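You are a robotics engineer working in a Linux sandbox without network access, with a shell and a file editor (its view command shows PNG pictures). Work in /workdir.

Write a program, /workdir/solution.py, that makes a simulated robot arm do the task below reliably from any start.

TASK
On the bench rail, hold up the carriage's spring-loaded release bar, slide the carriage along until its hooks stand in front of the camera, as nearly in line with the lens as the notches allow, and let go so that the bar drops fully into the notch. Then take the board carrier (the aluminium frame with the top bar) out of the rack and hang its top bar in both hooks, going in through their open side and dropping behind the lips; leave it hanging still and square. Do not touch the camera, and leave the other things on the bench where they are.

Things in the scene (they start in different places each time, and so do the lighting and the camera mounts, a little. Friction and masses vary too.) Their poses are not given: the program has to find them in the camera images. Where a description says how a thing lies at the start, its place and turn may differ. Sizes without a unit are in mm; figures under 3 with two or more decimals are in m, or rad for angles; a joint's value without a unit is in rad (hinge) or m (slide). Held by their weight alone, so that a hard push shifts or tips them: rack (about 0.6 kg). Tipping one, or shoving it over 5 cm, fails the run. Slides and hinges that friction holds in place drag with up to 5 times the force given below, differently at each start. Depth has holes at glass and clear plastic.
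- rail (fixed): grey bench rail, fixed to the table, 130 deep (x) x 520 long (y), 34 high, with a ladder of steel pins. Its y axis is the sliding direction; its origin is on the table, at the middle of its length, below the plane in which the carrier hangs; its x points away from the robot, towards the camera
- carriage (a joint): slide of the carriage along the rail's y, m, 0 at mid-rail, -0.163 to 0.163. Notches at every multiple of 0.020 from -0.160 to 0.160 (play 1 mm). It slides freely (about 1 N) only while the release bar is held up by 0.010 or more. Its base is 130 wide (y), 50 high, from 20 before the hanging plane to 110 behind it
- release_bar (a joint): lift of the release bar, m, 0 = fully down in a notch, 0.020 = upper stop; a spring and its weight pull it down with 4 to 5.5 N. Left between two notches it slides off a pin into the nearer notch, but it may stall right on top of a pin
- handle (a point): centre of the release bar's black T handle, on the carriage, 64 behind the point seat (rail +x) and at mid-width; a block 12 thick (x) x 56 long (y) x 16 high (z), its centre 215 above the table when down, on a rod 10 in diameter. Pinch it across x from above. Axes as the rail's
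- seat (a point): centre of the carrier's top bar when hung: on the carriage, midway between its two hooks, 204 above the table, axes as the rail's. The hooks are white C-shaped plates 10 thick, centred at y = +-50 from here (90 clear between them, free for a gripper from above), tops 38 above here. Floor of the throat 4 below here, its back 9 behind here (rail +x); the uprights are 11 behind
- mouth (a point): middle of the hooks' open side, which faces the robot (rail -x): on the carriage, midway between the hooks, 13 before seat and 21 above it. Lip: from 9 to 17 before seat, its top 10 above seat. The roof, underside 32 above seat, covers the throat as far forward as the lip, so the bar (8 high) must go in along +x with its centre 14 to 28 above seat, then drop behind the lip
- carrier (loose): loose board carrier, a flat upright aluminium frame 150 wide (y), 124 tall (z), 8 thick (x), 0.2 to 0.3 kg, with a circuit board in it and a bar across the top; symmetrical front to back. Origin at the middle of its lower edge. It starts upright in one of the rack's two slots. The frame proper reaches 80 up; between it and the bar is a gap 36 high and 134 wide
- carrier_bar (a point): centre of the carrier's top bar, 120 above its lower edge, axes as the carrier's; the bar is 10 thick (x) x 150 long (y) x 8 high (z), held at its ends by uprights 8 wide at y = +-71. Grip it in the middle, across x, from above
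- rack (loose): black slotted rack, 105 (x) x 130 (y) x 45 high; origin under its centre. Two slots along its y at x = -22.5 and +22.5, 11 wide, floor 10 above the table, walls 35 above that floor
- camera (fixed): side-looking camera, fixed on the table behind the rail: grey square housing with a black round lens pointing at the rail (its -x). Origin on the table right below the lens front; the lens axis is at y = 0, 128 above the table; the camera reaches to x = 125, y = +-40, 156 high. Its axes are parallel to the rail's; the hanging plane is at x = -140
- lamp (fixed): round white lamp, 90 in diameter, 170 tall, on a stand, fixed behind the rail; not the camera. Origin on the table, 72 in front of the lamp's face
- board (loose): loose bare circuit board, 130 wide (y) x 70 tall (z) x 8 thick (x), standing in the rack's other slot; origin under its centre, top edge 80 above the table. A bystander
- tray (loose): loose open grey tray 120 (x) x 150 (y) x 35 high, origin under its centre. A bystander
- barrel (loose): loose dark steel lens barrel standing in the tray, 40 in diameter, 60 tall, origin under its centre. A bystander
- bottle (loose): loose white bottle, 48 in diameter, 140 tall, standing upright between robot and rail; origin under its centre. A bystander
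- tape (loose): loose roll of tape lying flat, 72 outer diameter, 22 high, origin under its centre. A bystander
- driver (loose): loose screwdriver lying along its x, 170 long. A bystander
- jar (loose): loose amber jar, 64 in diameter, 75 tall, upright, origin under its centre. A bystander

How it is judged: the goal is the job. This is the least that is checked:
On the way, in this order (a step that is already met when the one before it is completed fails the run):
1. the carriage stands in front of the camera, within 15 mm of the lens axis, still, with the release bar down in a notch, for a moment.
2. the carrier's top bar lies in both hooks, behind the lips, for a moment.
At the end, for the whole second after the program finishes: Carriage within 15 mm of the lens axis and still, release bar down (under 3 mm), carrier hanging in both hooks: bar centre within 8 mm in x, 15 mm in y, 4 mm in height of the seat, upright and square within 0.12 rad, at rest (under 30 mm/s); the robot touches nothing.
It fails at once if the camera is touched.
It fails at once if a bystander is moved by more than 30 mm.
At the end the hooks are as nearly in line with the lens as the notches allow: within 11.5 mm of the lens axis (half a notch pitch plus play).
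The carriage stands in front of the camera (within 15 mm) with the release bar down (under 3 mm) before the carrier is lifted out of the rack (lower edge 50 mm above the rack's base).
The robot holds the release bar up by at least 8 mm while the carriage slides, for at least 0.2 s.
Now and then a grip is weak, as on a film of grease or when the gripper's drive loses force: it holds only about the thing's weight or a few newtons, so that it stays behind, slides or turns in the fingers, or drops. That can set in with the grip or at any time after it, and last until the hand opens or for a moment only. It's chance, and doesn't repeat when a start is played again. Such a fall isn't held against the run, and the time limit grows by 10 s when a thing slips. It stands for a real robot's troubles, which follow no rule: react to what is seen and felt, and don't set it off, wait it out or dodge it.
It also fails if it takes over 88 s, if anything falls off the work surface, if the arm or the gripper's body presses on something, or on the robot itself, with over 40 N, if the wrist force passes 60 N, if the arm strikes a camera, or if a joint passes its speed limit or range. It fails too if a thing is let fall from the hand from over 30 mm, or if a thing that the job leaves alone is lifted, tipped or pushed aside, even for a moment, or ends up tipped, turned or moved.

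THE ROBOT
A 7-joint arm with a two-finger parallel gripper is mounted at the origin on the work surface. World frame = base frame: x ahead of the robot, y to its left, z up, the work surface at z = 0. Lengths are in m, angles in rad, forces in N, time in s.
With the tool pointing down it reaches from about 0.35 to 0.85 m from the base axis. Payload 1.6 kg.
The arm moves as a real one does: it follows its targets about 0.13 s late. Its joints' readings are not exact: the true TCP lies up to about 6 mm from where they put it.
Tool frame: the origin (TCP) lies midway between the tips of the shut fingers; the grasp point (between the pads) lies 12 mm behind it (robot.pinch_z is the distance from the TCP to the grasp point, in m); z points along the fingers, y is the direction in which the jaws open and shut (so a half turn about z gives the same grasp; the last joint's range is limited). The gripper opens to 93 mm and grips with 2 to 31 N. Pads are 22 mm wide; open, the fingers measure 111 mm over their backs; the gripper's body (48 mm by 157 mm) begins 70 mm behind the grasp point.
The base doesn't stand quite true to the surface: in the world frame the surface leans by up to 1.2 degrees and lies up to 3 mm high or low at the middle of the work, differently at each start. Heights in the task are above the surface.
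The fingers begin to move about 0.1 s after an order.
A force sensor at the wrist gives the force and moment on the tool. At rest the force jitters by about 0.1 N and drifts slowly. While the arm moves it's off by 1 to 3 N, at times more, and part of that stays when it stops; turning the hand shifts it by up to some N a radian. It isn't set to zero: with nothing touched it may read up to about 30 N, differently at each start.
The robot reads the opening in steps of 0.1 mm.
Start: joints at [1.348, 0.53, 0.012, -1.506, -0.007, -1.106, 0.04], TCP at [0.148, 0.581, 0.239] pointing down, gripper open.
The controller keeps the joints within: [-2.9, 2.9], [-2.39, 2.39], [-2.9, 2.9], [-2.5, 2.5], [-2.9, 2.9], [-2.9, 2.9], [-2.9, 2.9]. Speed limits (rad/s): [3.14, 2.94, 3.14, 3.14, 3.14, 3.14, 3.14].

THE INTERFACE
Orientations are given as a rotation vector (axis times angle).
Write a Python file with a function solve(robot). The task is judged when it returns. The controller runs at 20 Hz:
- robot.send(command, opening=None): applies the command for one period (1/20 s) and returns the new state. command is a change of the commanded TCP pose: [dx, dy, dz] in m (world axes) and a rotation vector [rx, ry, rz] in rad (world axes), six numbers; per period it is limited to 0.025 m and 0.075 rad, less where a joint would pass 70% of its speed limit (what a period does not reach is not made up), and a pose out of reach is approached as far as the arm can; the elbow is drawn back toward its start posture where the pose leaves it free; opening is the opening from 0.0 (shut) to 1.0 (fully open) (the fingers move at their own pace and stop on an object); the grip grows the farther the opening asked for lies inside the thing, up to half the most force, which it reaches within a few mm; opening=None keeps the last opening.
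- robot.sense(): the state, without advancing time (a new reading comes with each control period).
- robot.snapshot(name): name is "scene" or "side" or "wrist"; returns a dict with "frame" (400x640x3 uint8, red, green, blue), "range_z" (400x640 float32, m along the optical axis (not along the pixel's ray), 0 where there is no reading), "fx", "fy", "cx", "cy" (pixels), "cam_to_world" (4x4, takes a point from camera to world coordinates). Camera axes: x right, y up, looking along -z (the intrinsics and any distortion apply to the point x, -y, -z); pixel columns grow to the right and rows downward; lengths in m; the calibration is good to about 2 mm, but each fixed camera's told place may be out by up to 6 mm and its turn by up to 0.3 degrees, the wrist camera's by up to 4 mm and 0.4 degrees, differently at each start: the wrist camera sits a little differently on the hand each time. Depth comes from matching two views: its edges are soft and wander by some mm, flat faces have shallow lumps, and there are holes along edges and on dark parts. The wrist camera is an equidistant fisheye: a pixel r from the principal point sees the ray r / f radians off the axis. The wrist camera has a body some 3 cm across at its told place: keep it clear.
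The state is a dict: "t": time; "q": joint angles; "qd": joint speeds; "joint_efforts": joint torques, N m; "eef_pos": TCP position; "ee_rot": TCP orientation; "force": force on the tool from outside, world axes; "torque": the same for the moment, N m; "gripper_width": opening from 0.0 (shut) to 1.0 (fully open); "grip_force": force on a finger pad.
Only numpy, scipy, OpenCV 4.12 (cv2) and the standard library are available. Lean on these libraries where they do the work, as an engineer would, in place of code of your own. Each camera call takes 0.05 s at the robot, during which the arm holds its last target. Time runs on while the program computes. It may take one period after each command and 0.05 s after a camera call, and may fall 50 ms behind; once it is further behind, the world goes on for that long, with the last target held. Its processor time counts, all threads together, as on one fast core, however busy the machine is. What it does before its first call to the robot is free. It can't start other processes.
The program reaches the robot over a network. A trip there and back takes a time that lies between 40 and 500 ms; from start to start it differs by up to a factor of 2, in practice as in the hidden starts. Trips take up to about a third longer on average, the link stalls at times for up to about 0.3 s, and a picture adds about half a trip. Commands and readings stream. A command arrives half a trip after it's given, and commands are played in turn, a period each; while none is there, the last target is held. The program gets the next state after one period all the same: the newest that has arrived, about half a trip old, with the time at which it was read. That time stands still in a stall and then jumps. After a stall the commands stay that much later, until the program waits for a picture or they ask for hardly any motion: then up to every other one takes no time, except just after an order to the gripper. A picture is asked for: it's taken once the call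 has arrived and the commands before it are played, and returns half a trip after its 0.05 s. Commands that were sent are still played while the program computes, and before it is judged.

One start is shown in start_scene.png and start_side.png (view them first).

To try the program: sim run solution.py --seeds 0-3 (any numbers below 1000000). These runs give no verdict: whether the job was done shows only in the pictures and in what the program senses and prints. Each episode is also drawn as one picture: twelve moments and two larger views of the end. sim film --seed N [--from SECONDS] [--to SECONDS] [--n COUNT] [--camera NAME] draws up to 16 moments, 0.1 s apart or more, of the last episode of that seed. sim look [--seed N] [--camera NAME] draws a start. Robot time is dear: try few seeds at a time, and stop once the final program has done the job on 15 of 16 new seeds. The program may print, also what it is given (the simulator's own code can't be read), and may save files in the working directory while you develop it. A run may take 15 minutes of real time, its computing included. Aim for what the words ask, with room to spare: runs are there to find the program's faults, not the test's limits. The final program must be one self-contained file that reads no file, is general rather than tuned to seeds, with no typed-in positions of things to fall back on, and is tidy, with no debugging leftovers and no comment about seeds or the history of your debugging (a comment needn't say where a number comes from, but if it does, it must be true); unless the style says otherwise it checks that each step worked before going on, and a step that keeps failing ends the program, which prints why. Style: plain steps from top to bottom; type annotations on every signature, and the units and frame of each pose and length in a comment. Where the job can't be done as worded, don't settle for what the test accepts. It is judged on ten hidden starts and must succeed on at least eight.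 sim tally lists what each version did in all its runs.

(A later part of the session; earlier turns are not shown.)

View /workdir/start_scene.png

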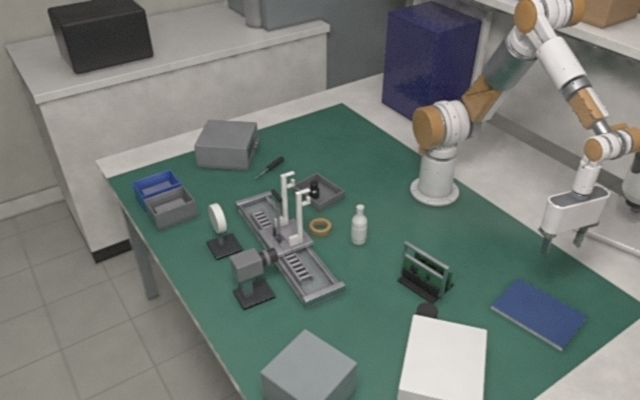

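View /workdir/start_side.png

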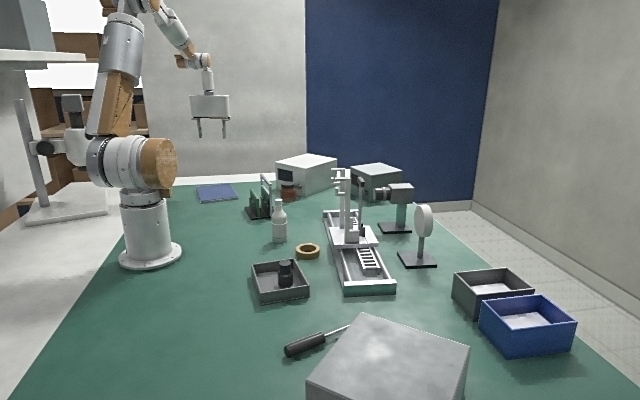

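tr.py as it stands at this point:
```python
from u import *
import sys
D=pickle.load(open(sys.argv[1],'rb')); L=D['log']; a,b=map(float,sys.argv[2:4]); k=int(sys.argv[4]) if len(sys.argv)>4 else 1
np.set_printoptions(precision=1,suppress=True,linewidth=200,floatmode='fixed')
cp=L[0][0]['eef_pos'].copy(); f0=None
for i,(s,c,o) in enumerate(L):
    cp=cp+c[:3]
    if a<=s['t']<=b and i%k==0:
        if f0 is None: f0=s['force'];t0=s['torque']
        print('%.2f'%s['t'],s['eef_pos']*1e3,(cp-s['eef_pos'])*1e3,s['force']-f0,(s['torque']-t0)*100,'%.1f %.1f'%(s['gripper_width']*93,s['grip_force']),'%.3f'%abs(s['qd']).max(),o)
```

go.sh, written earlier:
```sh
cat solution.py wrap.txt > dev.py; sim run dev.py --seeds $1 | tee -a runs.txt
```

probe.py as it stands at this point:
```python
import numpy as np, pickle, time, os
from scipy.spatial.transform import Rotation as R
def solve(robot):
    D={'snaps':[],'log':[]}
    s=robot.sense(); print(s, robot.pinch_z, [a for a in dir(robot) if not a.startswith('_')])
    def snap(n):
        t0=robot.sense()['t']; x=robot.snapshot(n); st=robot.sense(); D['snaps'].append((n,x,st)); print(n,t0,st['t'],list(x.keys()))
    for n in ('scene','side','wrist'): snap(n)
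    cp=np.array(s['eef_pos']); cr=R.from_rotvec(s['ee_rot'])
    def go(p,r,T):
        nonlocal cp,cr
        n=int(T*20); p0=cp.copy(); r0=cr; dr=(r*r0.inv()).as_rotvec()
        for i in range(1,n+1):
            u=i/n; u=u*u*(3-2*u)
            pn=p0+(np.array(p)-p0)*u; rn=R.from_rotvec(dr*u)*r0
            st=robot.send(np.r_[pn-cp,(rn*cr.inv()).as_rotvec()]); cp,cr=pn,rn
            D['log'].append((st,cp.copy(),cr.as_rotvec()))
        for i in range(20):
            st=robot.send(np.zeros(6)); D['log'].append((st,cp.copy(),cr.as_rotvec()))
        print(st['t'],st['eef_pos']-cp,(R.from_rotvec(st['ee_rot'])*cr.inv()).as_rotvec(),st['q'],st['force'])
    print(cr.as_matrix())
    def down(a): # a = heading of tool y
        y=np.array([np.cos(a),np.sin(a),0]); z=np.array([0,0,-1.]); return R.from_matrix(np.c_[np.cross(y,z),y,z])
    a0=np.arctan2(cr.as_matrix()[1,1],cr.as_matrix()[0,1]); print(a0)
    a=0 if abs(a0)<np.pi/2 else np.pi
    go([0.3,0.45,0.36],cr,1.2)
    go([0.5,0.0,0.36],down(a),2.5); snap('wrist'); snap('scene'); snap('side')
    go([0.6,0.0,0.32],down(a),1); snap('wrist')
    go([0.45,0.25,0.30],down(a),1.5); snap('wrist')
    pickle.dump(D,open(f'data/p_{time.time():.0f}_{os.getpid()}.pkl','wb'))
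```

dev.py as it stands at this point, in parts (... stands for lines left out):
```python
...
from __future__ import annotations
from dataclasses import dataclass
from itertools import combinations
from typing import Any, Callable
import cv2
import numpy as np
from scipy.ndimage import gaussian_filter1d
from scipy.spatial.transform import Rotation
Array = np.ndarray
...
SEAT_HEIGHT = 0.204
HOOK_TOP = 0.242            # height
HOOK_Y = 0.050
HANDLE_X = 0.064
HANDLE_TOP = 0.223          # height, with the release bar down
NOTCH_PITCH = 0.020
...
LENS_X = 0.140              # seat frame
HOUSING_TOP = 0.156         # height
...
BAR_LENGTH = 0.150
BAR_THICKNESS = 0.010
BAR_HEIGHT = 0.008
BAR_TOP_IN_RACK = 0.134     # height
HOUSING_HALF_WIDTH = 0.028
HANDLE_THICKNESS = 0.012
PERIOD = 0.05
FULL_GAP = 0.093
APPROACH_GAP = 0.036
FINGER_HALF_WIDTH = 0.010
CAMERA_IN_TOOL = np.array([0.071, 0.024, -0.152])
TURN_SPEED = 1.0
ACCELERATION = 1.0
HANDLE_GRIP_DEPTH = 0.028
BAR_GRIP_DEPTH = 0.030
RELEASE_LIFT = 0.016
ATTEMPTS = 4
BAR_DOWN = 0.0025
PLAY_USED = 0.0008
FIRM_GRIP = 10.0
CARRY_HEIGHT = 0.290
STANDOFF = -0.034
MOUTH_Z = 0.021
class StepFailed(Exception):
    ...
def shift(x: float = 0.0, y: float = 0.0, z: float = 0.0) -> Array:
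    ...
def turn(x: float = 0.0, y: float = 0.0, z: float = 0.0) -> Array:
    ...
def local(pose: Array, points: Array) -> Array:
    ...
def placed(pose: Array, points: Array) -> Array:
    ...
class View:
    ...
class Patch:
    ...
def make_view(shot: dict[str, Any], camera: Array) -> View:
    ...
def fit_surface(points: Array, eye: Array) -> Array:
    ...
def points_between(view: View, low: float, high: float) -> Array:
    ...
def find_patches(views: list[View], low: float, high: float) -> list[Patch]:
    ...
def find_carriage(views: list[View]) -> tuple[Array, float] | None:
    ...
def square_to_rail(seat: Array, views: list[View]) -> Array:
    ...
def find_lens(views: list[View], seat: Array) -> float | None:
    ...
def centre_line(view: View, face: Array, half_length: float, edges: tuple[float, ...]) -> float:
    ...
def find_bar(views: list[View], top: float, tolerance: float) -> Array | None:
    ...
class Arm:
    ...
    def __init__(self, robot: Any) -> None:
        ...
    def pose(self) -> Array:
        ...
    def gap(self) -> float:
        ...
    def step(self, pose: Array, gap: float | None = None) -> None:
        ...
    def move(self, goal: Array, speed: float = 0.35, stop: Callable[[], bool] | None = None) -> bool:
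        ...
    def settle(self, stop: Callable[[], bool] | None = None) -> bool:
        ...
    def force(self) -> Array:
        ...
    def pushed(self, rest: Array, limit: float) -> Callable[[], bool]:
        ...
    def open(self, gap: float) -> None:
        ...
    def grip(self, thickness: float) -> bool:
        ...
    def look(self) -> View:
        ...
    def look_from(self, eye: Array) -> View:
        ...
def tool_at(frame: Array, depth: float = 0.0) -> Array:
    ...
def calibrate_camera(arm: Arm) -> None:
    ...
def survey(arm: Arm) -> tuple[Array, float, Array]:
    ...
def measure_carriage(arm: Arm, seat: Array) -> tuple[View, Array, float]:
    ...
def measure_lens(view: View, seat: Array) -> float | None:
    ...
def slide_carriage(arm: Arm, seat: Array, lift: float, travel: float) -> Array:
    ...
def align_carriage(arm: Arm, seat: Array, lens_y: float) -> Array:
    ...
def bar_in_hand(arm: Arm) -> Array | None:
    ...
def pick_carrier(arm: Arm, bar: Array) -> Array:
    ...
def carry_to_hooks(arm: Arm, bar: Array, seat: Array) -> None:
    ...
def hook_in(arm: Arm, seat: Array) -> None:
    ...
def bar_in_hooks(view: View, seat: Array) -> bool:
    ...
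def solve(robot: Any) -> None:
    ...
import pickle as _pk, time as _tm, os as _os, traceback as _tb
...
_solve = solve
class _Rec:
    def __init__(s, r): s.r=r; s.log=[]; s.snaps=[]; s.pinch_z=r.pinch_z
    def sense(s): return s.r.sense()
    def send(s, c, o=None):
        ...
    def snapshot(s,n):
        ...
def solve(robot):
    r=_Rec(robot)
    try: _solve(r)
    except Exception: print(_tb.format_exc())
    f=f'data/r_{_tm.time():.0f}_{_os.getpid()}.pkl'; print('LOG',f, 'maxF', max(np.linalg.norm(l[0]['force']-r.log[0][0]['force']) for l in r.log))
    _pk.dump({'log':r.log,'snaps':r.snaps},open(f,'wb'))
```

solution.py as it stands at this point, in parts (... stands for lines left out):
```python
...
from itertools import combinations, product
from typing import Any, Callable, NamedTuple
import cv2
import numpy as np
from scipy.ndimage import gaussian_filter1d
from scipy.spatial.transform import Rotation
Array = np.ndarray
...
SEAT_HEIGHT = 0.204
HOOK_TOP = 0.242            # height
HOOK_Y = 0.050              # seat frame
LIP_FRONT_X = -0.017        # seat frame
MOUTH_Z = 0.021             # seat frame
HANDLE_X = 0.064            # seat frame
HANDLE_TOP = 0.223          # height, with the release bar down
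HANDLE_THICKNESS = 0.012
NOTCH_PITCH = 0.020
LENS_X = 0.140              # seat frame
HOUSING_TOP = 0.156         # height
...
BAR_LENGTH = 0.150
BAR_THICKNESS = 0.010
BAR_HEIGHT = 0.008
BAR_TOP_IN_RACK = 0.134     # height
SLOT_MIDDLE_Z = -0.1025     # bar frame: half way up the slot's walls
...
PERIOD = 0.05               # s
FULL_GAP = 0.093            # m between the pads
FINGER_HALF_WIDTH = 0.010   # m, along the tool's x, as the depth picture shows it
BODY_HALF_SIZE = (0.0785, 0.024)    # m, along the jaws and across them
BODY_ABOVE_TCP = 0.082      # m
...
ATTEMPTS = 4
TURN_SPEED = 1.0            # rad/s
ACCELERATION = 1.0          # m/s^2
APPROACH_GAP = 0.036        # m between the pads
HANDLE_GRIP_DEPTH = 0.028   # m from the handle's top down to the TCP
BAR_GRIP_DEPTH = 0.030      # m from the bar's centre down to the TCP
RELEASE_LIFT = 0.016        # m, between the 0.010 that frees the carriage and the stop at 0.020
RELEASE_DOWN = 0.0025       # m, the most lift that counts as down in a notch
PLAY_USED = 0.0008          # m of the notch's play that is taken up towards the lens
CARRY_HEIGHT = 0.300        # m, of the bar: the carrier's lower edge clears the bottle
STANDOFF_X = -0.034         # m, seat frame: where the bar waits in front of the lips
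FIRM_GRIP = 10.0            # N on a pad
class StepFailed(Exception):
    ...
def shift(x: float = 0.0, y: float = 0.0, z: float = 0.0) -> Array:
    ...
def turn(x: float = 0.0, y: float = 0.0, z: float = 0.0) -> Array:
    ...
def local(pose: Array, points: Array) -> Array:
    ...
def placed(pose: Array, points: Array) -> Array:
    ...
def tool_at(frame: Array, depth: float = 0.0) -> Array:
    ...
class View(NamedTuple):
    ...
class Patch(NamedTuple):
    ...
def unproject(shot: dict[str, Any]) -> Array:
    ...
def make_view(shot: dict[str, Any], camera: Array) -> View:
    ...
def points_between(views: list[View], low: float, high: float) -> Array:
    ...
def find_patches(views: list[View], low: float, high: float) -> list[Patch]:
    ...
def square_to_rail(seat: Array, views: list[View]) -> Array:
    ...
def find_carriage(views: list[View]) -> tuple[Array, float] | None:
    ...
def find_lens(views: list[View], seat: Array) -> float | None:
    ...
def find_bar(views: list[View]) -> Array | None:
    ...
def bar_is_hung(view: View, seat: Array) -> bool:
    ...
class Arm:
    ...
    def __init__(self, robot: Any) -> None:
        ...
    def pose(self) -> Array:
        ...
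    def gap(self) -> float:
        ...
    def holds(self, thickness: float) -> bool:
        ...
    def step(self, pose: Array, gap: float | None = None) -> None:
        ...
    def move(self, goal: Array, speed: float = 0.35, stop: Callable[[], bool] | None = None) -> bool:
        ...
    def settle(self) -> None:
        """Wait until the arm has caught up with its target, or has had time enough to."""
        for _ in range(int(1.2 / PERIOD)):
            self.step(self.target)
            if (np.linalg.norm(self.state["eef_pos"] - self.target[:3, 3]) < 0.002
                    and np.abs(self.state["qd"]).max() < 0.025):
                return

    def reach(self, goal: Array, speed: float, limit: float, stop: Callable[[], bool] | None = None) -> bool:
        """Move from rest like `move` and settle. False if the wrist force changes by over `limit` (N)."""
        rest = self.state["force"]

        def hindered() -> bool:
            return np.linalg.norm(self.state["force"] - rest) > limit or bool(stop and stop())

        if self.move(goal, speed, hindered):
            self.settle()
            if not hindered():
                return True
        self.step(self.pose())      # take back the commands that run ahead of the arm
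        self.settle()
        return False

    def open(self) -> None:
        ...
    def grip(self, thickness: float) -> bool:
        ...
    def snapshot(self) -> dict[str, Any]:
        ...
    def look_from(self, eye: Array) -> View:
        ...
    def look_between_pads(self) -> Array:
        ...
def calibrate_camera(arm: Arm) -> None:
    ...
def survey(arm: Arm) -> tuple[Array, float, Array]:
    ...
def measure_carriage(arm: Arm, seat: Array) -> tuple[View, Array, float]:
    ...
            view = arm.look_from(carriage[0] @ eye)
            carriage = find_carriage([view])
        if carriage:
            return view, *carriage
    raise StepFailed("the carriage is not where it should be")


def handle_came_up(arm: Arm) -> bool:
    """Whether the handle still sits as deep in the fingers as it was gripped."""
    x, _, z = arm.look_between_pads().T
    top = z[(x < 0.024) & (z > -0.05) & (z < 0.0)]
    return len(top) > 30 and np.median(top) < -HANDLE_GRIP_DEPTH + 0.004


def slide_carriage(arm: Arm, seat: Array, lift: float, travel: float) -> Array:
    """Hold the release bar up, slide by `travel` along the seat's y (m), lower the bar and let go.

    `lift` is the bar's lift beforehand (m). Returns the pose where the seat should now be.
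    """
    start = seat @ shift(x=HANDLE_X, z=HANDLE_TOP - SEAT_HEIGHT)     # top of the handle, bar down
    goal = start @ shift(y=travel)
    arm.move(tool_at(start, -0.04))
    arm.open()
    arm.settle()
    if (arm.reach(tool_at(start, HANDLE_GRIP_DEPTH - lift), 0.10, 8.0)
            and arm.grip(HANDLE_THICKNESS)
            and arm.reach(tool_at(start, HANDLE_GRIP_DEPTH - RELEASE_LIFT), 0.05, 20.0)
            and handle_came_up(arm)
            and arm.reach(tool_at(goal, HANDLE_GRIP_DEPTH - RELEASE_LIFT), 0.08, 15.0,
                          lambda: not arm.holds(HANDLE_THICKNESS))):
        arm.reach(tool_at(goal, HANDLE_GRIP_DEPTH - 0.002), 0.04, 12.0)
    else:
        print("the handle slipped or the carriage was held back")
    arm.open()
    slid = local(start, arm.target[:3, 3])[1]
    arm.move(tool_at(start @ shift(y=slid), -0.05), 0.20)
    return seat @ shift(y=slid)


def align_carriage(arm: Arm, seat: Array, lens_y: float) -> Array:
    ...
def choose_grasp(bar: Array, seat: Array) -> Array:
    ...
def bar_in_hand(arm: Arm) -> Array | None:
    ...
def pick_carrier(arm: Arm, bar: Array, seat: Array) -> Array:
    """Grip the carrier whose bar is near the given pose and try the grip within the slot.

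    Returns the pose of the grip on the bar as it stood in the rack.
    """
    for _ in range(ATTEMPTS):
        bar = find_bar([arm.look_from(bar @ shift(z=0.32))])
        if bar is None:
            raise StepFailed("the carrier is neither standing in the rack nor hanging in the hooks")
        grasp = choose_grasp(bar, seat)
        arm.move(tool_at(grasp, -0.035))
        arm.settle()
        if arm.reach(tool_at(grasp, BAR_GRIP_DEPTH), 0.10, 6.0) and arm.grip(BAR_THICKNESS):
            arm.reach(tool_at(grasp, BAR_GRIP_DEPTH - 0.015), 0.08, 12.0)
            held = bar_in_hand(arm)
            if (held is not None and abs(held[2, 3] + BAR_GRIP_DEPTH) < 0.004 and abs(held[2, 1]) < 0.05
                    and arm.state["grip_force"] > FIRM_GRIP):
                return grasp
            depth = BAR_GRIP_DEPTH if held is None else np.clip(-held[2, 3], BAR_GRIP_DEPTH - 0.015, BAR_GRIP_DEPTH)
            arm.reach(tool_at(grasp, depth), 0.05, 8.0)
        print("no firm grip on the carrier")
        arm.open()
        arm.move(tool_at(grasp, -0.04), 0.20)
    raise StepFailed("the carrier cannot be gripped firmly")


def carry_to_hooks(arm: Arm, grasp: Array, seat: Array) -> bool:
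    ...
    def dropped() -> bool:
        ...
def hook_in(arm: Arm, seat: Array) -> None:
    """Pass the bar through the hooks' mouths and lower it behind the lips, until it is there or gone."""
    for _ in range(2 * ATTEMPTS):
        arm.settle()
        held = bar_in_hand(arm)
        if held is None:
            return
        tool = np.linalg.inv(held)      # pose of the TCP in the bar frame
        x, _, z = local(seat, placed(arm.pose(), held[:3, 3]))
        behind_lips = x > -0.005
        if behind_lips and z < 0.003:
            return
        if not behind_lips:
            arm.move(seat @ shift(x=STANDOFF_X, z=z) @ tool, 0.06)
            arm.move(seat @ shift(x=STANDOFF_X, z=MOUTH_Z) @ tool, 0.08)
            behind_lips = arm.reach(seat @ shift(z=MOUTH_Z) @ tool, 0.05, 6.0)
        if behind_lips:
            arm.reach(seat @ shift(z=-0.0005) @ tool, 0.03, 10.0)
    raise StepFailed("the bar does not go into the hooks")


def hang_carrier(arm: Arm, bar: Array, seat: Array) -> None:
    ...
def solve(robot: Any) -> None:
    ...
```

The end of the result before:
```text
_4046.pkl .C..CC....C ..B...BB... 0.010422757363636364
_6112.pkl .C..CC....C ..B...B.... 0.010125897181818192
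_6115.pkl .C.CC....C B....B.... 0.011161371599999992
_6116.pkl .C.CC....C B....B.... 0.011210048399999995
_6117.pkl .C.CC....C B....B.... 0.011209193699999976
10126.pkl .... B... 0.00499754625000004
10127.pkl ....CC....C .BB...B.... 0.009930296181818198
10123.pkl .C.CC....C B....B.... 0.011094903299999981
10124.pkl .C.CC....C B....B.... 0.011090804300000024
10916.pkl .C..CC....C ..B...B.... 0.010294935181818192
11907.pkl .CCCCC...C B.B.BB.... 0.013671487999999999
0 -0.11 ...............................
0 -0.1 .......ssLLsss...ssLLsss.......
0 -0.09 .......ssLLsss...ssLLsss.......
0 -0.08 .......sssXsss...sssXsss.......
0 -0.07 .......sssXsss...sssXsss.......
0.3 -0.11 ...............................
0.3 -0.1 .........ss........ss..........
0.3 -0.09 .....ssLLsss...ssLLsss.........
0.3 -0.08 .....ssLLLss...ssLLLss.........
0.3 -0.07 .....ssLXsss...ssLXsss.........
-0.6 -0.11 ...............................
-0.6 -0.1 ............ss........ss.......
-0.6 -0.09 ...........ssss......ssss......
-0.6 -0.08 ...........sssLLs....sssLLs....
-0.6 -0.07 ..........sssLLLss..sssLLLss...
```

```bash
cd /workdir; python3 - <<'E'
s=open('solution.py').read()
s=s.replace("self.step(self.pose())      # take","self.move(self.pose())      # take")
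s=s.replace("""        held = bar_in_hand(arm)
        if held is None:
            return
        tool""","""        held = bar_in_hand(arm)
        if not arm.holds(BAR_THICKNESS):
            return
        if held is None:
            continue
        tool""")
open('solution.py','w').write(s)
w=open('wrap.txt').read()
w=w.replace("def solve(robot):","""_bih=bar_in_hand
def bar_in_hand(arm):
    h=_bih(arm); print('hand',arm.state['t'],None if h is None else np.r_[h[:3,3]*1e3,h[2,1],arm.state['grip_force']]); return h
def solve(robot):""").replace("print('LOG',f,","print('LOG',f, 'mingrip',[round(l[0]['t'],2) for l in r.log if 0.5<l[0]['grip_force']<12][:12],")
open('wrap.txt','w').write(w)
E
sh go.sh 8; sh go.sh 11-14
```

```text
seed 8: ran (42.61 s)
  peaks (forces smoothed over 0.04 s; joint_speed as a share of its limit): {'wrist_N': 10.36, 'joint_speed': 0.29}
  printed:
    hooks 9.6 mm from the lens axis, release bar -0.3 mm up
    hand 30.8 [  0.9037   0.     -29.7099   0.0002  15.4968]
    hand 34.8083 [  0.9546   0.     -29.6835  -0.0006  15.4967]
    hand 38.05 [  0.9995   0.     -29.7272   0.0001  15.4969]
    the carrier hangs in both hooks
    LOG data/r_1799216191_16171.pkl mingrip [] maxF 9.543390304838328
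seed 8 drawn, picture: /workdir/pics/film_15_8.png
1 run
seed 11: ran (47.49 s, 0.05 s of it while the program computed)
  peaks (forces smoothed over 0.04 s; joint_speed as a share of its limit): {'wrist_N': 10.4, 'joint_speed': 0.27}
  printed:
    hooks 3.8 mm from the lens axis, release bar 0.1 mm up
    hand 34.15 [ -1.8332   0.     -28.7071   0.0009  15.4783]
    hand 39.9833 [ -1.5652   0.     -28.7029   0.001   15.4782]
    hand 43.1583 [ -1.8507   0.     -28.6807   0.0006  15.4781]
    the carrier hangs in both hooks
    LOG data/r_1799216233_17216.pkl mingrip [] maxF 10.32983324316327
seed 12: ran (45.44 s, 0.05 s of it while the program computed)
  peaks (forces smoothed over 0.04 s; joint_speed as a share of its limit): {'wrist_N': 8.8, 'joint_speed': 0.33}
  printed:
    hooks 0.8 mm from the lens axis, release bar -0.1 mm up
    hand 32.4167 [ -0.8775   0.     -28.696   -0.0005  18.6238]
    hand 37.4 [ -0.9489   0.     -28.7392   0.0006  18.6259]
    hand 40.9417 [ -0.7383   0.     -28.7945   0.0019  18.6252]
    the carrier hangs in both hooks
    LOG data/r_1799216228_17217.pkl mingrip [22.89] maxF 9.188992634747168
seed 13: ran (44.33 s)
  peaks (forces smoothed over 0.04 s; joint_speed as a share of its limit): {'wrist_N': 8.72, 'joint_speed': 0.27}
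  printed:
    hooks 3.5 mm from the lens axis, release bar -0.1 mm up
    hand 31.95 [ -0.7782   0.     -28.2575   0.0004  15.495 ]
    hand 36.25 [ -0.5528   0.     -28.3041   0.0002  15.4951]
    hand 39.825 [ -0.504    0.     -28.2761   0.0001  15.4952]
    the carrier hangs in both hooks
    LOG data/r_1799216227_17218.pkl mingrip [16.62] maxF 8.584326943459454
seed 14: ran (44.63 s, 0.07 s of it while the program computed)
  peaks (forces smoothed over 0.04 s; joint_speed as a share of its limit): {'wrist_N': 5.52, 'joint_speed': 0.27}
  printed:
    hooks 4.6 mm from the lens axis, release bar -0.2 mm up
    hand 32.2 [ -1.0571   0.     -29.6217  -0.0006  15.4999]
    hand 37.0083 [ -1.4817   0.     -29.6186   0.0001  15.4999]
    hand 40.2417 [ -1.3657   0.     -29.6524   0.0008  15.5003]
    the carrier hangs in both hooks
    LOG data/r_1799216226_17221.pkl mingrip [] maxF 6.09448576205082
seed 11 drawn, picture: /workdir/pics/film_19_11.png
seed 12 drawn, picture: /workdir/pics/film_19_12.png
seed 13 drawn, picture: /workdir/pics/film_19_13.png
seed 14 drawn, picture: /workdir/pics/film_19_14.png
4 run
```

```bash
cd /workdir; python3 tr.py data/r_1799216228_17217.pkl 16.5 23.5 2 | cut -c1-150; python3 tr.py data/r_1799216228_17217.pkl 30.5 33 2
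```

```text
16.51 [611.7  19.7 201.6] [ 0.1 -0.3 -0.3] [0.0 0.0 0.0] [0.0 0.0 0.0] 11.9 15.5 0.006 0.0
16.61 [611.7  19.7 201.5] [ 0.1 -0.3  0.1] [-0.6 -0.5  0.0] [-4.7  7.6 -1.6] 11.9 15.5 0.005 None
16.70 [611.8  19.7 201.5] [ 0.1 -0.3  2.5] [-0.9 -0.2  0.6] [-2.8 16.6 -1.1] 11.9 15.5 0.003 None
16.82 [611.8  19.7 201.5] [ 0.0 -0.3  6.6] [-1.6 -0.4  1.7] [-2.0 26.8 -1.8] 11.9 15.5 0.004 None
16.91 [611.8  19.7 201.5] [-0.0 -0.2 11.0] [-2.0 -0.0  1.1] [-1.4 32.9 -0.9] 11.9 15.5 0.006 None
17.01 [611.7  19.7 201.7] [ 0.1 -0.2 14.3] [ 2.1 -0.9 -7.0] [-12.6 -35.4  -0.2] 11.9 15.5 0.013 None
17.07 [611.6  19.7 202.8] [ 0.1 -0.2 14.4] [ 3.7 -0.9 -7.0] [-13.0 -69.5  -0.6] 11.9 15.5 0.075 None
17.20 [611.6  19.8 208.3] [ 0.2 -0.3  8.9] [ 2.5 -0.3 -7.4] [ -9.4 -49.5  -0.7] 11.9 15.5 0.102 None
17.31 [611.5  19.8 213.5] [ 0.2 -0.3  3.7] [ 2.0 -0.2 -7.6] [ -7.2 -35.6   0.4] 11.9 15.5 0.082 None
17.41 [611.5  19.9 216.5] [ 0.2 -0.4  0.8] [ 1.1 -0.1 -7.3] [ -7.3 -23.1  -0.3] 11.9 15.5 0.032 None
17.89 [611.5  19.9 217.3] [ 0.2 -0.3 -0.1] [ 0.6 -0.2 -7.4] [ 0.5 -8.8 -0.1] 11.9 15.5 0.005 None
18.00 [611.5  19.9 217.4] [ 0.3  0.6 -0.1] [ 0.3  0.1 -7.5] [ 1.1 -3.8  0.2] 11.9 15.5 0.003 None
18.10 [611.5  19.9 217.4] [ 0.4  2.4 -0.1] [ 0.0  0.4 -7.6] [3.3 0.9 0.1] 11.9 15.5 0.003 None
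18.18 [611.5  19.9 217.4] [ 0.6  5.0 -0.2] [-0.3  0.2 -7.6] [4.6 5.6 0.9] 11.9 15.5 0.005 None
18.28 [611.5  19.9 217.4] [ 0.9  8.4 -0.2] [-0.7  0.3 -7.6] [ 1.3 12.5  4.8] 11.9 15.5 0.009 None
18.39 [611.5  20.0 217.5] [ 1.2 12.4 -0.3] [-1.2 -2.6 -7.5] [-35.3  23.4   8.6] 11.9 15.5 0.032 None
18.50 [611.7  22.0 217.5] [ 1.4 15.2 -0.3] [-1.7 -1.9 -8.0] [-31.5  29.0  11.6] 11.9 15.5 0.048 None
18.58 [611.9  24.8 217.4] [ 1.6 18.0 -0.3] [-2.0 -2.5 -7.2] [-32.2  34.5  11.1] 11.9 15.5 0.059 None
18.68 [612.2  29.3 217.3] [ 1.8 19.7 -0.2] [-1.9 -2.5 -7.3] [-33.0  42.0   7.0] 11.9 15.5 0.073 None
18.79 [612.6  34.6 217.2] [ 1.9 21.0 -0.1] [-2.0 -1.9 -7.5] [-35.0  44.3   4.3] 11.9 15.5 0.080 None
18.88 [612.8  38.7 217.2] [ 2.1 23.9 -0.1] [-2.7 -2.1 -7.5] [-37.0  50.4   3.0] 11.9 15.5 0.090 None
18.99 [613.3  45.2 217.2] [ 2.2 24.8 -0.1] [-2.7 -2.0 -7.8] [-36.2  52.7   3.3] 11.9 15.5 0.104 None
19.09 [613.7  51.5 217.2] [ 2.4 26.2 -0.1] [-3.2 -2.2 -7.4] [-37.1  53.3   2.6] 11.9 15.5 0.110 None
19.18 [614.1  57.7 217.1] [ 2.5 27.7 -0.1] [-3.5 -1.9 -7.8] [-37.3  54.4   1.4] 11.9 15.5 0.121 None
19.30 [614.7  66.1 217.1] [ 2.6 27.2 -0.1] [-3.1 -2.3 -7.1] [-37.0  54.9   1.1] 11.9 15.5 0.125 None
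19.40 [615.2  73.6 217.0] [ 2.6 27.4 -0.0] [-2.8 -2.3 -7.3] [-37.1  57.1   1.2] 11.9 15.5 0.129 None
19.49 [615.7  80.7 217.0] [ 2.7 28.0 -0.0] [-3.3 -2.2 -7.6] [-37.8  56.3   1.4] 11.9 15.5 0.127 None
19.59 [616.3  88.5 216.9] [ 2.7 27.5  0.0] [-3.2 -2.1 -7.7] [-36.7  58.3   0.7] 11.9 15.5 0.132 None
19.69 [616.8  96.4 216.9] [ 2.7 26.7  0.0] [-3.1 -2.3 -7.5] [-37.0  59.4  -0.3] 11.9 15.5 0.127 None
19.78 [617.3 103.5 216.8] [ 2.7 26.2  0.1] [-3.6 -2.7 -7.7] [-36.1  60.4   0.1] 11.9 15.5 0.129 None
19.90 [617.9 112.4 216.8] [ 2.6 23.5  0.1] [-3.5 -1.9 -7.7] [-35.7  61.4  -0.4] 11.9 15.5 0.124 None
19.99 [618.3 119.1 216.7] [ 2.6 22.3  0.1] [-3.4 -2.2 -7.6] [-36.6  60.9  -0.4] 11.9 15.5 0.119 None
20.10 [618.9 126.7 216.7] [ 2.4 19.7  0.2] [-3.6 -1.4 -7.4] [-36.1  62.6  -1.7] 11.9 15.5 0.108 None
20.19 [619.3 132.6 216.6] [ 2.3 17.9  0.2] [-3.4 -1.9 -7.2] [-36.2  64.6  -1.9] 11.9 15.5 0.102 None
20.30 [619.7 139.1 216.6] [ 2.1 14.8  0.2] [-3.9 -2.0 -7.1] [-35.0  63.3  -1.5] 11.9 15.5 0.089 None
20.39 [620.0 144.0 216.6] [ 2.0 12.5  0.3] [-3.5 -1.6 -7.5] [-34.2  64.5  -1.6] 11.9 15.5 0.086 None
20.49 [620.4 148.7 216.5] [1.8 9.5 0.3] [-3.4 -1.9 -7.7] [-35.1  63.7  -2.9] 11.9 15.5 0.068 None
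20.59 [620.6 152.6 216.5] [1.6 6.5 0.3] [-3.7 -1.7 -7.6] [-34.9  63.7  -2.4] 11.9 15.5 0.058 None
20.69 [620.9 155.8 216.5] [1.4 3.4 0.4] [-3.8 -1.6 -7.6] [-33.4  64.0  -3.3] 11.9 15.5 0.045 None
20.79 [621.0 158.2 216.5] [1.2 1.1 0.4] [-3.6 -1.8 -7.6] [-32.7  64.2  -3.6] 11.9 15.5 0.030 None
20.88 [621.1 159.6 216.4] [ 1.1 -0.4  0.1] [-4.0 -1.7 -7.6] [-31.8  64.1  -3.5] 11.9 15.5 0.019 None
21.00 [621.2 160.3 216.4] [ 1.1 -1.1 -2.0] [-3.6 -1.7 -7.6] [-33.2  65.0  -1.9] 11.9 15.5 0.006 None
21.09 [621.2 160.4 216.5] [ 1.1 -1.2 -5.6] [-3.7 -1.5 -7.7] [-33.1  64.1  -3.0] 11.9 15.5 0.003 None
21.20 [621.2 160.4 216.4] [ 1.2 -1.2 -9.5] [-3.8 -1.9 -7.5] [-33.9  62.4  -2.7] 11.9 15.5 0.005 None
21.29 [621.2 160.6 215.9] [  1.1  -1.4 -12.0] [-5.6 -1.6 -7.4] [-31.4  94.5  -3.5] 11.9 15.5 0.019 None
21.39 [621.3 160.8 213.6] [  1.1  -1.7 -10.7] [-5.6 -1.1 -7.0] [-32.5  94.6  -6.9] 11.9 15.5 0.073 None
21.48 [621.3 161.1 210.2] [ 1.0 -1.9 -7.4] [-4.9 -1.5 -6.9] [-32.3  88.2  -8.3] 11.9 15.5 0.082 None
21.59 [621.4 161.2 206.2] [ 1.0 -2.1 -3.4] [-4.8 -1.8 -7.1] [-30.7  81.9  -9.4] 11.9 15.5 0.066 None
21.70 [621.4 161.1 203.8] [ 1.0 -1.9 -1.0] [-5.4 -2.4 -2.9] [-40.5  90.1  -9.1] 11.9 15.5 0.012 None
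21.79 [621.4 161.0 203.6] [ 0.9 -1.8 -0.8] [-6.4 -2.2 -3.0] [-40.2 108.5  -7.9] 11.9 15.5 0.003 None
21.89 [621.4 161.0 203.5] [ 0.9 -1.8 -0.7] [-6.5 -2.0 -3.3] [-36.3 111.5  -7.6] 11.9 15.5 0.002 None
21.97 [621.4 161.0 203.5] [ 0.9 -1.8 -0.7] [-6.3 -1.9 -3.1] [-34.2 111.3  -7.5] 11.9 15.5 0.002 None
22.09 [621.4 161.0 203.5] [ 0.9 -1.8 -0.7] [-6.4 -1.9 -3.2] [-35.2 112.3  -7.8] 11.9 15.5 0.005 None
22.19 [621.4 161.0 203.5] [ 0.9 -1.8 -0.7] [-6.7 -1.9 -3.4] [-34.7 112.3  -8.0] 11.9 15.5 0.002 None
22.27 [621.4 161.0 203.5] [ 0.9 -1.8 -0.7] [-6.4 -1.9 -3.5] [-34.0 111.8  -8.4] 11.9 15.5 0.003 None
22.36 [621.4 161.0 203.5] [ 0.9 -1.8 -0.7] [-6.3 -1.9 -3.7] [-34.3 111.2  -8.9] 11.9 15.5 0.002 None
22.50 [621.4 161.0 203.5] [ 0.9 -1.8 -0.7] [-6.5 -1.9 -3.7] [-33.8 111.2  -8.8] 11.9 15.5 0.003 None
22.57 [621.4 161.0 203.5] [ 0.9 -1.8 -0.7] [-6.4 -1.9 -3.8] [-32.5 111.0  -7.9] 11.9 15.5 0.002 0.3870967741935484
22.68 [621.4 161.0 203.5] [ 0.9 -1.8 -0.7] [-6.4 -1.8 -3.6] [-31.9 110.6  -8.2] 11.9 15.5 0.002 0.3870967741935484
22.80 [621.4 161.0 203.5] [ 0.9 -1.8 -0.7] [-6.5 -1.8 -3.9] [-31.6 110.6  -8.2] 11.9 15.5 0.004 0.3870967741935484
22.89 [621.5 161.0 203.5] [ 0.9 -1.8 -0.7] [-3.9 -1.9 -5.2] [-27.9  74.7   0.3] 12.3 2.3 0.045 0.3870967741935484
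22.99 [624.4 161.9 204.3] [-2.0 -2.7 -1.5] [ 1.9  0.4 -2.3] [ 10.1 -18.3   1.7] 30.0 0.0 0.012 0.3870967741935484
23.10 [624.5 161.6 204.4] [-2.1 -2.5 -0.4] [ 1.5  0.4 -2.6] [  9.6 -16.3   1.7] 35.4 0.0 0.008 None
23.18 [624.4 161.2 204.3] [-2.1 -2.0  8.1] [ 1.5  0.4 -2.6] [  9.8 -16.1   1.7] 36.0 0.0 0.008 None
23.29 [623.8 160.7 203.8] [-1.6 -1.5 23.5] [ 1.8  0.3 -2.5] [ 10.1 -15.3   1.8] 36.0 0.0 0.013 None
23.38 [623.5 160.5 203.6] [-1.5 -1.2 41.8] [ 1.6  0.5 -2.4] [ 10.3 -16.7   1.5] 36.0 0.0 0.025 None
23.48 [621.7 159.8 204.9] [ 0.2 -0.5 57.5] [ 1.6  0.3 -3.3] [  9.3 -15.0   1.3] 36.0 0.0 0.149 None
30.50 [ 384.3 -186.3  107.0] [ 0.1 -0.3 -1.4] [0.0 0.0 0.0] [0.0 0.0 0.0] 36.0 0.0 0.051 None
30.59 [ 384.5 -186.3  106.1] [-0.1 -0.3 -0.5] [ 0.1 -0.5 -0.4] [ 1.6 -0.7  1.3] 36.0 0.0 0.015 None
30.69 [ 384.7 -186.3  106.1] [-0.3 -0.3 -0.4] [ 0.2 -0.0 -0.2] [0.5 0.1 0.7] 36.0 0.0 0.008 0.0
30.78 [ 384.7 -186.4  106.1] [-0.3 -0.2 -0.5] [ 0.1  0.4 -0.4] [ 1.3 -0.9  1.4] 36.0 0.0 0.013 0.0
30.88 [ 384.5 -186.6  106.2] [-0.1 -0.0 -0.5] [ 0.2  0.1 -0.3] [0.3 0.3 0.5] 36.0 0.0 0.010 0.0
30.99 [ 384.4 -186.5  106.1] [-0.0 -0.1 -0.4] [-0.1  0.2 -0.2] [ 0.1 -0.0  0.6] 27.8 0.0 0.010 0.0
31.09 [ 384.4 -186.4  105.9] [ 0.0 -0.2 -0.3] [0.5 0.0 1.4] [ 0.7 -2.0 -0.9] 9.1 18.5 0.005 0.0
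31.19 [ 384.3 -186.4  105.9] [ 0.1 -0.2 -0.3] [ 0.5 -0.0  1.4] [-6.8 -4.7 -1.0] 9.1 18.5 0.008 0.0
31.27 [ 384.3 -186.4  105.9] [ 0.1 -0.2  0.7] [ 0.6 -0.2  2.4] [-5.3 -4.7 -0.7] 9.1 18.4 0.007 None
31.38 [ 384.4 -186.4  105.9] [-0.1 -0.2  7.2] [0.3 0.0 2.9] [-1.4 -0.4 -1.1] 9.1 18.4 0.006 None
31.42 [ 384.4 -186.4  105.9] [-0.2 -0.2 13.7] [0.2 0.0 3.3] [-0.2  1.6 -0.9] 9.1 18.4 0.005 None
31.59 [ 384.3 -186.3  105.9] [-0.1 -0.2 14.7] [ 0.7 -0.4 -2.2] [-4.7 -5.3  0.4] 9.1 18.6 0.043 None
31.68 [ 383.3 -185.6  106.9] [ 0.9 -0.9 13.7] [ 0.1  0.2 -3.2] [2.8 1.1 1.2] 9.1 18.6 0.054 None
31.77 [ 383.4 -185.5  110.2] [ 0.9 -1.0 10.5] [ 0.2 -0.3 -3.4] [2.2 0.7 0.5] 9.1 18.6 0.152 None
31.89 [ 384.3 -186.1  117.7] [-0.1 -0.4  3.0] [-0.0  0.1 -2.3] [ 0.5  1.3 -0.0] 9.1 18.6 0.114 None
31.99 [ 385.1 -186.5  121.4] [-0.9 -0.0 -0.7] [ 0.4 -0.2 -2.2] [-0.2 -1.2  1.2] 9.1 18.6 0.030 None
32.46 [ 384.2 -186.3  120.8] [ 0.0 -0.3  0.7] [ 0.2 -0.0 -2.9] [0.4 0.3 0.3] 9.1 18.6 0.003 None
32.57 [ 384.3 -186.3  120.8] [-0.1 -0.2  6.7] [ 0.4 -0.1 -3.2] [0.8 0.0 0.5] 9.1 18.6 0.005 None
32.58 [ 384.3 -186.3  120.8] [-0.2 -0.1 18.3] [ 0.4  0.0 -3.3] [1.2 0.3 1.0] 9.1 18.6 0.003 None
32.77 [ 384.1 -186.2  121.0] [-0.2 -0.2 34.3] [ 0.0 -0.0 -3.7] [ 0.1 -1.3  0.3] 9.1 18.6 0.045 None
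32.87 [ 384.1 -186.1  122.6] [-0.4 -0.1 52.3] [ 0.2  0.3 -3.0] [ 0.3 -0.9  0.3] 9.1 18.6 0.032 None
32.97 [ 383.9 -186.0  125.2] [-0.4 -0.1 70.9] [-0.1 -0.0 -3.8] [ 1.1 -1.2  0.8] 9.1 18.6 0.167 None
```

```bash
cd /workdir; sed -i 's/self.target\[:3, 3\]) < 0.002$/self.target[:3, 3]) < 0.003/' solution.py; grep -n "< 0.003$" solution.py
cat > inj.txt <<'E'

# PLAN: grip index -> (start s after close order, duration, gap mm)
_send=_Rec.send
def send(s,c,o=None):
    if not hasattr(s,'n'): s.n=0; s.want=1.0; s.k=0
    if o is not None:
        if o==0 and s.want!=0: s.n+=1; s.k=0
        s.want=o
    s.k+=1; o=s.want
    if s.want==0 and s.n in PLAN:
        a,d,g=PLAN[s.n]
        if a<=s.k*0.05<a+d: o=g/93
    prev=getattr(s,'prev',None); s.prev=o
    return _send(s,c,o if o!=prev else None)
_Rec.send=send
E
(cat solution.py wrap.txt inj.txt; echo "PLAN={1:(0,99,12.2),2:(2.7,99,11.9),4:(0,99,10.3)}
def choose_grasp(bar,seat): return bar @ shift(y=0.024, z=SLOT_MIDDLE_Z) @ turn(y=-0.07) @ shift(z=-SLOT_MIDDLE_Z)") > devA.py
(cat solution.py wrap.txt inj.txt; echo "PLAN={1:(2.7,0.2,12.6),3:(4.2,99,9.3)}") > devB.py
sim run devA.py --seeds 10 & sim run devB.py --seeds 7; wait
```

```text
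272:        return abs(self.gap() - thickness) < 0.003
302:            if (np.linalg.norm(self.state["eef_pos"] - self.target[:3, 3]) < 0.003
seed 10: ran (46.57 s, 0.06 s of it while the program computed)
  peaks (forces smoothed over 0.04 s; joint_speed as a share of its limit): {'wrist_N': 7.14, 'joint_speed': 0.27}
  printed:
    the handle slipped or the carriage was held back
    hooks 98.8 mm from the lens axis, release bar -0.1 mm up
    hooks 0.7 mm from the lens axis, release bar -0.2 mm up
    hand 34.7667 [-24.0607   0.     -29.653   -0.0024  15.4995]
    hand 38.025 [-24.2277   0.     -29.5895  -0.0031  15.4996]
    hand 41.95 [-23.9616   0.     -29.5859  -0.0031  15.4997]
    the carrier hangs in both hooks
    LOG data/r_1799216294_22096.pkl mingrip [14.41, 14.45, 14.51, 14.62, 14.65, 14.72, 14.75, 14.82, 14.86, 14.9, 14.97, 15.02] maxF 7.400319282345641
seed 10 drawn, picture: /workdir/pics/film_20_10.png
1 run
seed 7: ran (53.11 s, 0.05 s of it while the program computed)
  peaks (forces smoothed over 0.04 s; joint_speed as a share of its limit): {'wrist_N': 22.86, 'joint_speed': 0.27}
  printed:
    hooks 10.8 mm from the lens axis, release bar 0.2 mm up
    hooks 8.5 mm from the lens axis, release bar 0.1 mm up
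    hand 40.8917 [  0.173    0.     -29.0695   0.0001  15.4924]
    hand 45.2583 [  0.1073   0.     -26.3503   0.0026   3.4631]
    hand 48.675 [  0.2747   0.     -26.4775   0.0048   3.4661]
    the carrier hangs in both hooks
    LOG data/r_1799216299_22100.pkl mingrip [19.43, 19.48, 19.52, 19.58, 19.62, 44.23, 44.28, 44.33, 44.38, 44.44, 44.49, 44.53] maxF 27.075003295606596
seed 7 drawn, picture: /workdir/pics/film_21_7.png
1 run
```

```bash
cd /workdir; python3 tr.py data/r_1799216299_22100.pkl 19 24 2 | cut -c1-130; sim film --seed 10 --from 32 --to 44 --n 12 --camera side
```

```text
19.08 [620.9 -26.1 214.9] [ 1.3 25.0  0.3] [0.0 0.0 0.0] [0.0 0.0 0.0] 11.9 15.5 0.106 None
19.17 [621.2 -20.5 215.0] [ 1.5 27.2  0.4] [ 0.5  0.1 -0.2] [-2.2 -6.0 -0.9] 11.9 15.5 0.114 None
19.27 [621.6 -12.9 215.1] [ 1.5 27.5  0.5] [ 0.9 -0.4  0.6] [ -3.1 -24.3  -0.5] 11.9 15.5 0.121 None
19.38 [622.1  -5.0 215.2] [ 1.5 27.5  0.5] [ 1.4 -0.3 -0.3] [ -4.0 -29.6  -1.2] 11.9 15.5 0.128 None
19.48 [622.3   3.0 215.5] [ 1.7 27.3  0.3] [-1.1  0.8  4.4] [10.7  3.2 13.1] 12.4 1.3 0.134 None
19.58 [622.8  11.1 216.2] [ 1.7 26.9 -0.2] [-1.5  1.9  5.3] [32.9 23.7 16.1] 12.6 0.7 0.134 None
19.68 [623.4  18.0 216.5] [ 1.5 27.4 -0.3] [0.5 0.3 0.6] [ 0.2 -9.1 -4.2] 11.9 15.5 0.130 None
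19.77 [623.7  24.3 216.2] [ 1.5 28.2  0.1] [ 0.5 -0.2  0.4] [ -0.7 -12.1  -2.9] 11.9 15.5 0.135 None
19.88 [624.2  31.3 216.8] [ 1.5 27.7 -0.4] [-2.3 -3.2  5.3] [-47.8  36.9  -5.1] 11.9 15.5 0.128 None
19.97 [624.6  39.2 216.6] [ 1.4 25.8 -0.1] [0.6 0.0 0.6] [  1.3 -19.6  -2.0] 11.9 15.5 0.123 None
20.06 [625.0  46.9 216.3] [ 1.3 23.5  0.4] [0.5 0.7 0.5] [  2.2 -12.6  -4.3] 11.9 15.5 0.119 None
20.18 [625.5  54.0 217.3] [ 1.1 21.1 -0.5] [-0.3  0.3  0.7] [ 2.2  9.5 -3.6] 11.9 15.5 0.109 None
20.27 [625.8  61.0 216.8] [ 1.0 17.9  0.1] [0.6 1.1 0.5] [  4.1 -15.1  -5.1] 11.9 15.5 0.105 None
20.38 [626.2  67.5 216.4] [ 0.8 14.5  0.5] [0.5 0.6 0.5] [  1.3 -13.3  -5.3] 11.9 15.5 0.090 None
20.48 [626.5  70.9 217.4] [ 0.7 13.4 -0.5] [-3.2 -2.9  7.9] [-47.0  36.8  -5.7] 11.9 15.5 0.076 None
20.57 [626.7  76.0 217.4] [ 0.5  9.6 -0.4] [ 0.6 -0.1  0.8] [  6.0 -12.2  -4.2] 11.9 15.5 0.069 None
20.68 [627.0  80.5 216.8] [0.3 5.6 0.2] [0.1 0.6 0.7] [ 6.5 -4.9 -6.2] 11.9 15.5 0.053 None
20.78 [627.1  83.5 216.7] [0.1 2.6 0.3] [0.3 0.4 0.9] [  4.9 -10.5  -5.9] 11.9 15.5 0.035 None
20.88 [627.2  85.2 216.9] [0.0 0.8 0.1] [0.1 0.7 0.8] [ 5.2 -8.6 -5.1] 11.9 15.5 0.020 None
20.97 [627.3  86.0 217.0] [-0.0  0.1 -1.2] [0.1 0.8 1.0] [ 4.4 -7.6 -4.7] 11.9 15.5 0.012 None
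21.07 [627.3  86.3 217.1] [-0.0 -0.2 -4.2] [0.2 0.4 0.7] [ 3.4 -7.0 -4.7] 11.9 15.5 0.004 None
21.17 [627.3  86.4 217.1] [-0.0 -0.2 -8.2] [-0.1  0.6  0.8] [ 3.1 -5.4 -4.1] 11.9 15.5 0.003 None
21.28 [627.3  86.5 216.9] [  0.0  -0.2 -11.5] [-0.5  0.3  0.7] [ 3.4  6.1 -4.8] 11.9 15.5 0.008 None
21.38 [627.4  86.6 215.6] [ -0.1  -0.3 -12.3] [-4.4 -0.3 13.3] [-10.4  72.1  -4.7] 11.9 15.5 0.018 None
21.48 [627.4  85.1 213.7] [-0.0  1.3 -6.2] [-6.9 -3.2 11.5] [-64.2 112.5  -2.4] 11.9 15.5 0.082 None
21.55 [627.3  84.0 211.0] [0.1 2.6 3.4] [-4.6 -5.0  6.6] [-85.6  77.0  -1.6] 11.9 15.5 0.098 None
21.68 [627.6  83.7 208.4] [-0.1  2.9  7.3] [-10.4  -3.8  26.4] [-66.1 186.4   1.9] 11.9 15.5 0.006 None
21.76 [627.5  83.7 208.4] [-0.1  2.9  7.2] [-8.9 -3.5 20.4] [-66.0 155.8   0.2] 11.9 15.5 0.013 None
21.87 [627.2  83.7 209.4] [0.2 2.9 6.2] [ 1.0 -4.1 -0.3] [-78.0 -22.7  -3.3] 11.9 15.5 0.076 None
21.97 [627.3  84.6 212.9] [0.1 2.0 2.7] [-1.5 -1.3  1.6] [-28.9  12.8  -3.2] 11.9 15.5 0.060 None
22.06 [627.3  85.6 214.5] [0.1 1.0 1.1] [-0.9 -0.4  1.4] [-18.1  13.1  -4.0] 11.9 15.5 0.012 None
22.18 [627.3  86.0 214.9] [0.1 0.7 0.7] [-0.9 -0.3  1.0] [-24.1  10.2  -4.7] 11.9 15.5 0.005 None
22.27 [627.3  86.1 215.1] [0.1 0.5 0.5] [-1.0 -0.7  1.2] [-26.5  13.7  -4.6] 11.9 15.5 0.006 None
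22.38 [627.3  86.5 215.3] [0.1 0.2 0.3] [-2.4  1.4  4.8] [40.5 38.8 17.0] 12.3 0.1 0.095 None
22.48 [627.2  89.0 215.9] [ 0.2 -2.4 -0.3] [-3.2  3.5  5.4] [58.4 45.6 18.2] 30.0 0.0 0.016 None
22.57 [627.3  89.6 216.2] [ 0.1 -3.0  0.5] [-3.3  3.7  5.1] [57.6 45.6 17.9] 35.2 0.0 0.003 None
22.67 [627.3  89.5 216.3] [-0.0 -3.0  8.6] [-2.9  3.6  5.0] [56.8 45.7 18.1] 36.0 0.0 0.005 None
22.78 [627.4  89.3 216.3] [-0.3 -3.1 22.8] [-2.8  3.7  5.1] [57.5 45.2 17.8] 36.0 0.0 0.005 None
22.88 [627.4  88.8 216.6] [-0.4 -2.9 38.9] [-2.9  3.9  4.8] [56.6 44.2 18.3] 36.0 0.0 0.063 None
22.98 [626.6  88.2 220.5] [ 0.1 -2.6 49.2] [-3.4  3.2  4.4] [57.2 46.2 17.6] 36.0 0.0 0.184 None
23.07 [626.8  87.1 230.7] [-0.1 -1.6 47.2] [-3.2  3.7  4.4] [57.4 45.2 17.6] 36.0 0.0 0.288 None
23.18 [627.4  86.2 249.7] [-1.1 -1.8 29.7] [-3.1  4.0  5.5] [55.7 45.4 17.4] 36.0 0.0 0.335 None
23.28 [627.7  86.0 265.5] [-3.9 -9.3 16.9] [-3.4  3.4  5.0] [56.2 45.4 17.4] 36.0 0.0 0.282 None
23.37 [627.8  85.9 275.0] [ -8.5 -22.8  12.8] [-3.2  3.8  6.1] [57.2 46.1 18.1] 36.0 0.0 0.177 None
23.48 [627.3  85.3 279.5] [-13.4 -38.7  14.7] [-3.1  3.9  5.2] [59.4 45.3 17.7] 36.0 0.0 0.054 None
23.57 [625.6  81.1 280.7] [-16.9 -49.9  19.7] [-2.8  4.0  5.5] [60.3 43.7 17.8] 36.0 0.0 0.132 None
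23.68 [621.3  69.5 284.6] [-16.2 -49.3  20.1] [-2.9  3.7  4.9] [59.9 44.0 18.1] 36.0 0.0 0.228 None
23.78 [616.2  53.2 291.5] [-12.4 -36.9  14.8] [-3.2  3.6  4.5] [57.0 44.9 17.9] 36.0 0.0 0.268 None
23.88 [611.1  36.7 299.0] [ -7.3 -20.4   7.3] [-3.4  3.5  5.4] [54.8 46.4 17.9] 36.0 0.0 0.248 None
23.98 [607.3  24.8 304.1] [-3.5 -8.6  2.2] [-3.0  3.2  5.3] [53.3 47.2 17.9] 36.0 0.0 0.174 None
picture: /workdir/pics/part_0_10.png
```

View /workdir/pics/part_0_10.png

```bash
cd /workdir; python3 - <<'E'
s=open('solution.py').read()
a=s.index("def handle_came_up"); b=s.index("def slide_carriage")
s=s[:a]+'''def handle_slip(arm: Arm) -> float:
    """How far the handle has slid down in the fingers, m; the full grip depth if it is gone."""
    x, _, z = arm.look_between_pads().T
    top = z[(x < 0.024) & (z > -0.05) & (z < 0.0)]
    return max(0.0, HANDLE_GRIP_DEPTH + np.median(top)) if len(top) > 30 else HANDLE_GRIP_DEPTH


'''+s[b:]
s=s.replace("and handle_came_up(arm)","and handle_slip(arm) < 0.004")
s=s.replace("""        arm.reach(tool_at(goal, HANDLE_GRIP_DEPTH - 0.002), 0.04, 12.0)
""","""        arm.reach(tool_at(goal, HANDLE_GRIP_DEPTH - min(0.002 + handle_slip(arm), RELEASE_LIFT)), 0.04, 12.0)
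""")
open('solution.py','w').write(s)
w=open('wrap.txt').read()
w=w.replace("def solve(robot):","""_hs=handle_slip
def handle_slip(arm):
    h=_hs(arm); print('handle slip %.1f'%(h*1e3)); return h
def solve(robot):""").replace("[:12]","[:40:8]")
open('wrap.txt','w').write(w)
E
(cat solution.py wrap.txt inj.txt; echo "PLAN={1:(2.7,99,13.5),3:(0,99,10.3),4:(2.0,99,11)}") > devA.py
(cat solution.py wrap.txt inj.txt; echo "PLAN={2:(4.0,99,11)}") > devB.py
sim run devA.py --seeds 4 & sim run devB.py --seeds 5; wait
```

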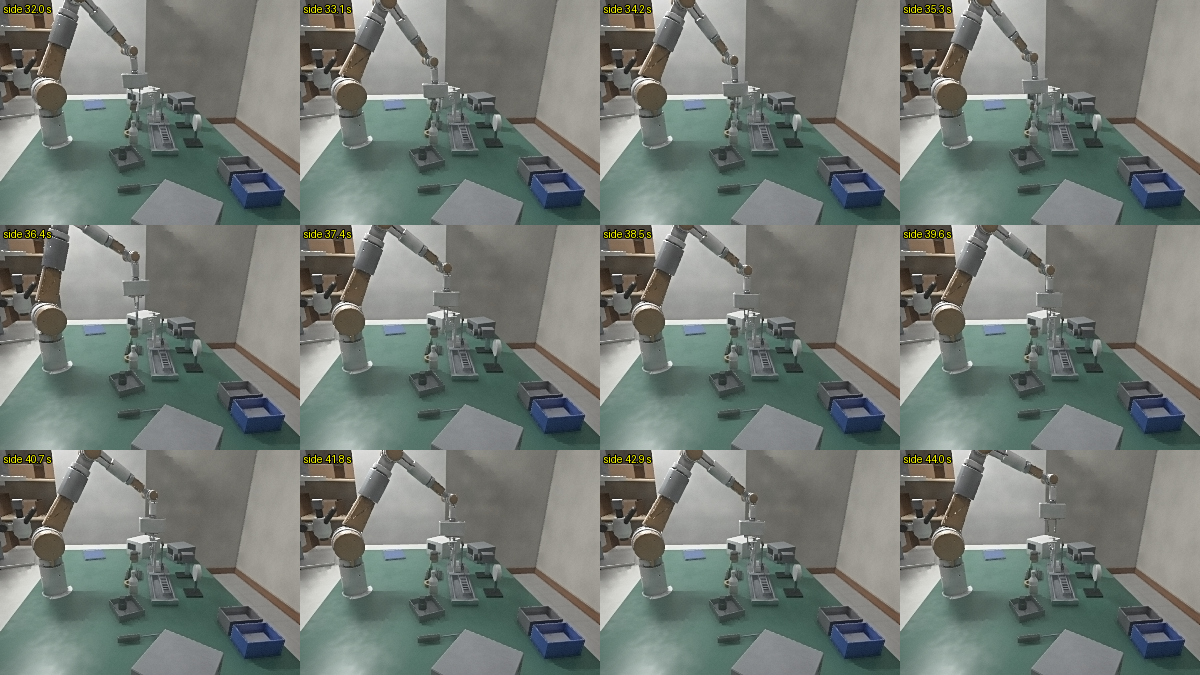

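```text
seed 5: ran (48.34 s, 0.05 s of it while the program computed)
  peaks (forces smoothed over 0.04 s; joint_speed as a share of its limit): {'wrist_N': 7.31, 'joint_speed': 0.27}
  printed:
    handle slip 1.0
    handle slip 1.0
    hooks 8.3 mm from the lens axis, release bar 0.1 mm up
    hand 28.475 [ -0.5453   0.     -23.8954  -0.0006   6.3281]
    no firm grip on the carrier
    hand 35.65 [ -1.112    0.     -28.8038   0.0014  15.4973]
    hand 41.0083 [ -1.4344   0.     -28.7653   0.0004  15.4973]
    hand 44.125 [ -1.4401   0.     -28.759    0.0004  15.4972]
    the carrier hangs in both hooks
    LOG data/r_1799216364_24817.pkl mingrip [18.52, 27.98, 28.63, 29.03] maxF 7.343272471591543
seed 5 drawn, picture: /workdir/pics/film_22_5.png
1 run
seed 4: ran (65.27 s, 0.07 s of it while the program computed)
  peaks (forces smoothed over 0.04 s; joint_speed as a share of its limit): {'wrist_N': 7.8, 'joint_speed': 0.28}
  printed:
    handle slip 1.0
    handle slip 28.0
    hooks 99.0 mm from the lens axis, release bar 0.1 mm up
    handle slip 1.0
    handle slip 1.1
    hooks 0.9 mm from the lens axis, release bar 0.2 mm up
    hand 49.225 [  0.7437   0.     -22.5099   0.0025   1.2208]
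    no firm grip on the carrier
    hand 56.975 [  0.8833   0.     -28.9369   0.0023  15.4963]
    hand 61.1417 None
    hand 61.5083 None
    hand 61.8917 None
    hand 62.3 None
    hand 62.6583 None
    hand 63.0417 None
    hand 63.4083 None
    hand 63.8 None
    stopped: the bar does not go into the hooks
    LOG data/r_1799216373_24821.pkl mingrip [18.91, 48.68, 49.54, 49.92] maxF 8.41330452317524
seed 4 drawn, picture: /workdir/pics/film_23_4.png
1 run
```

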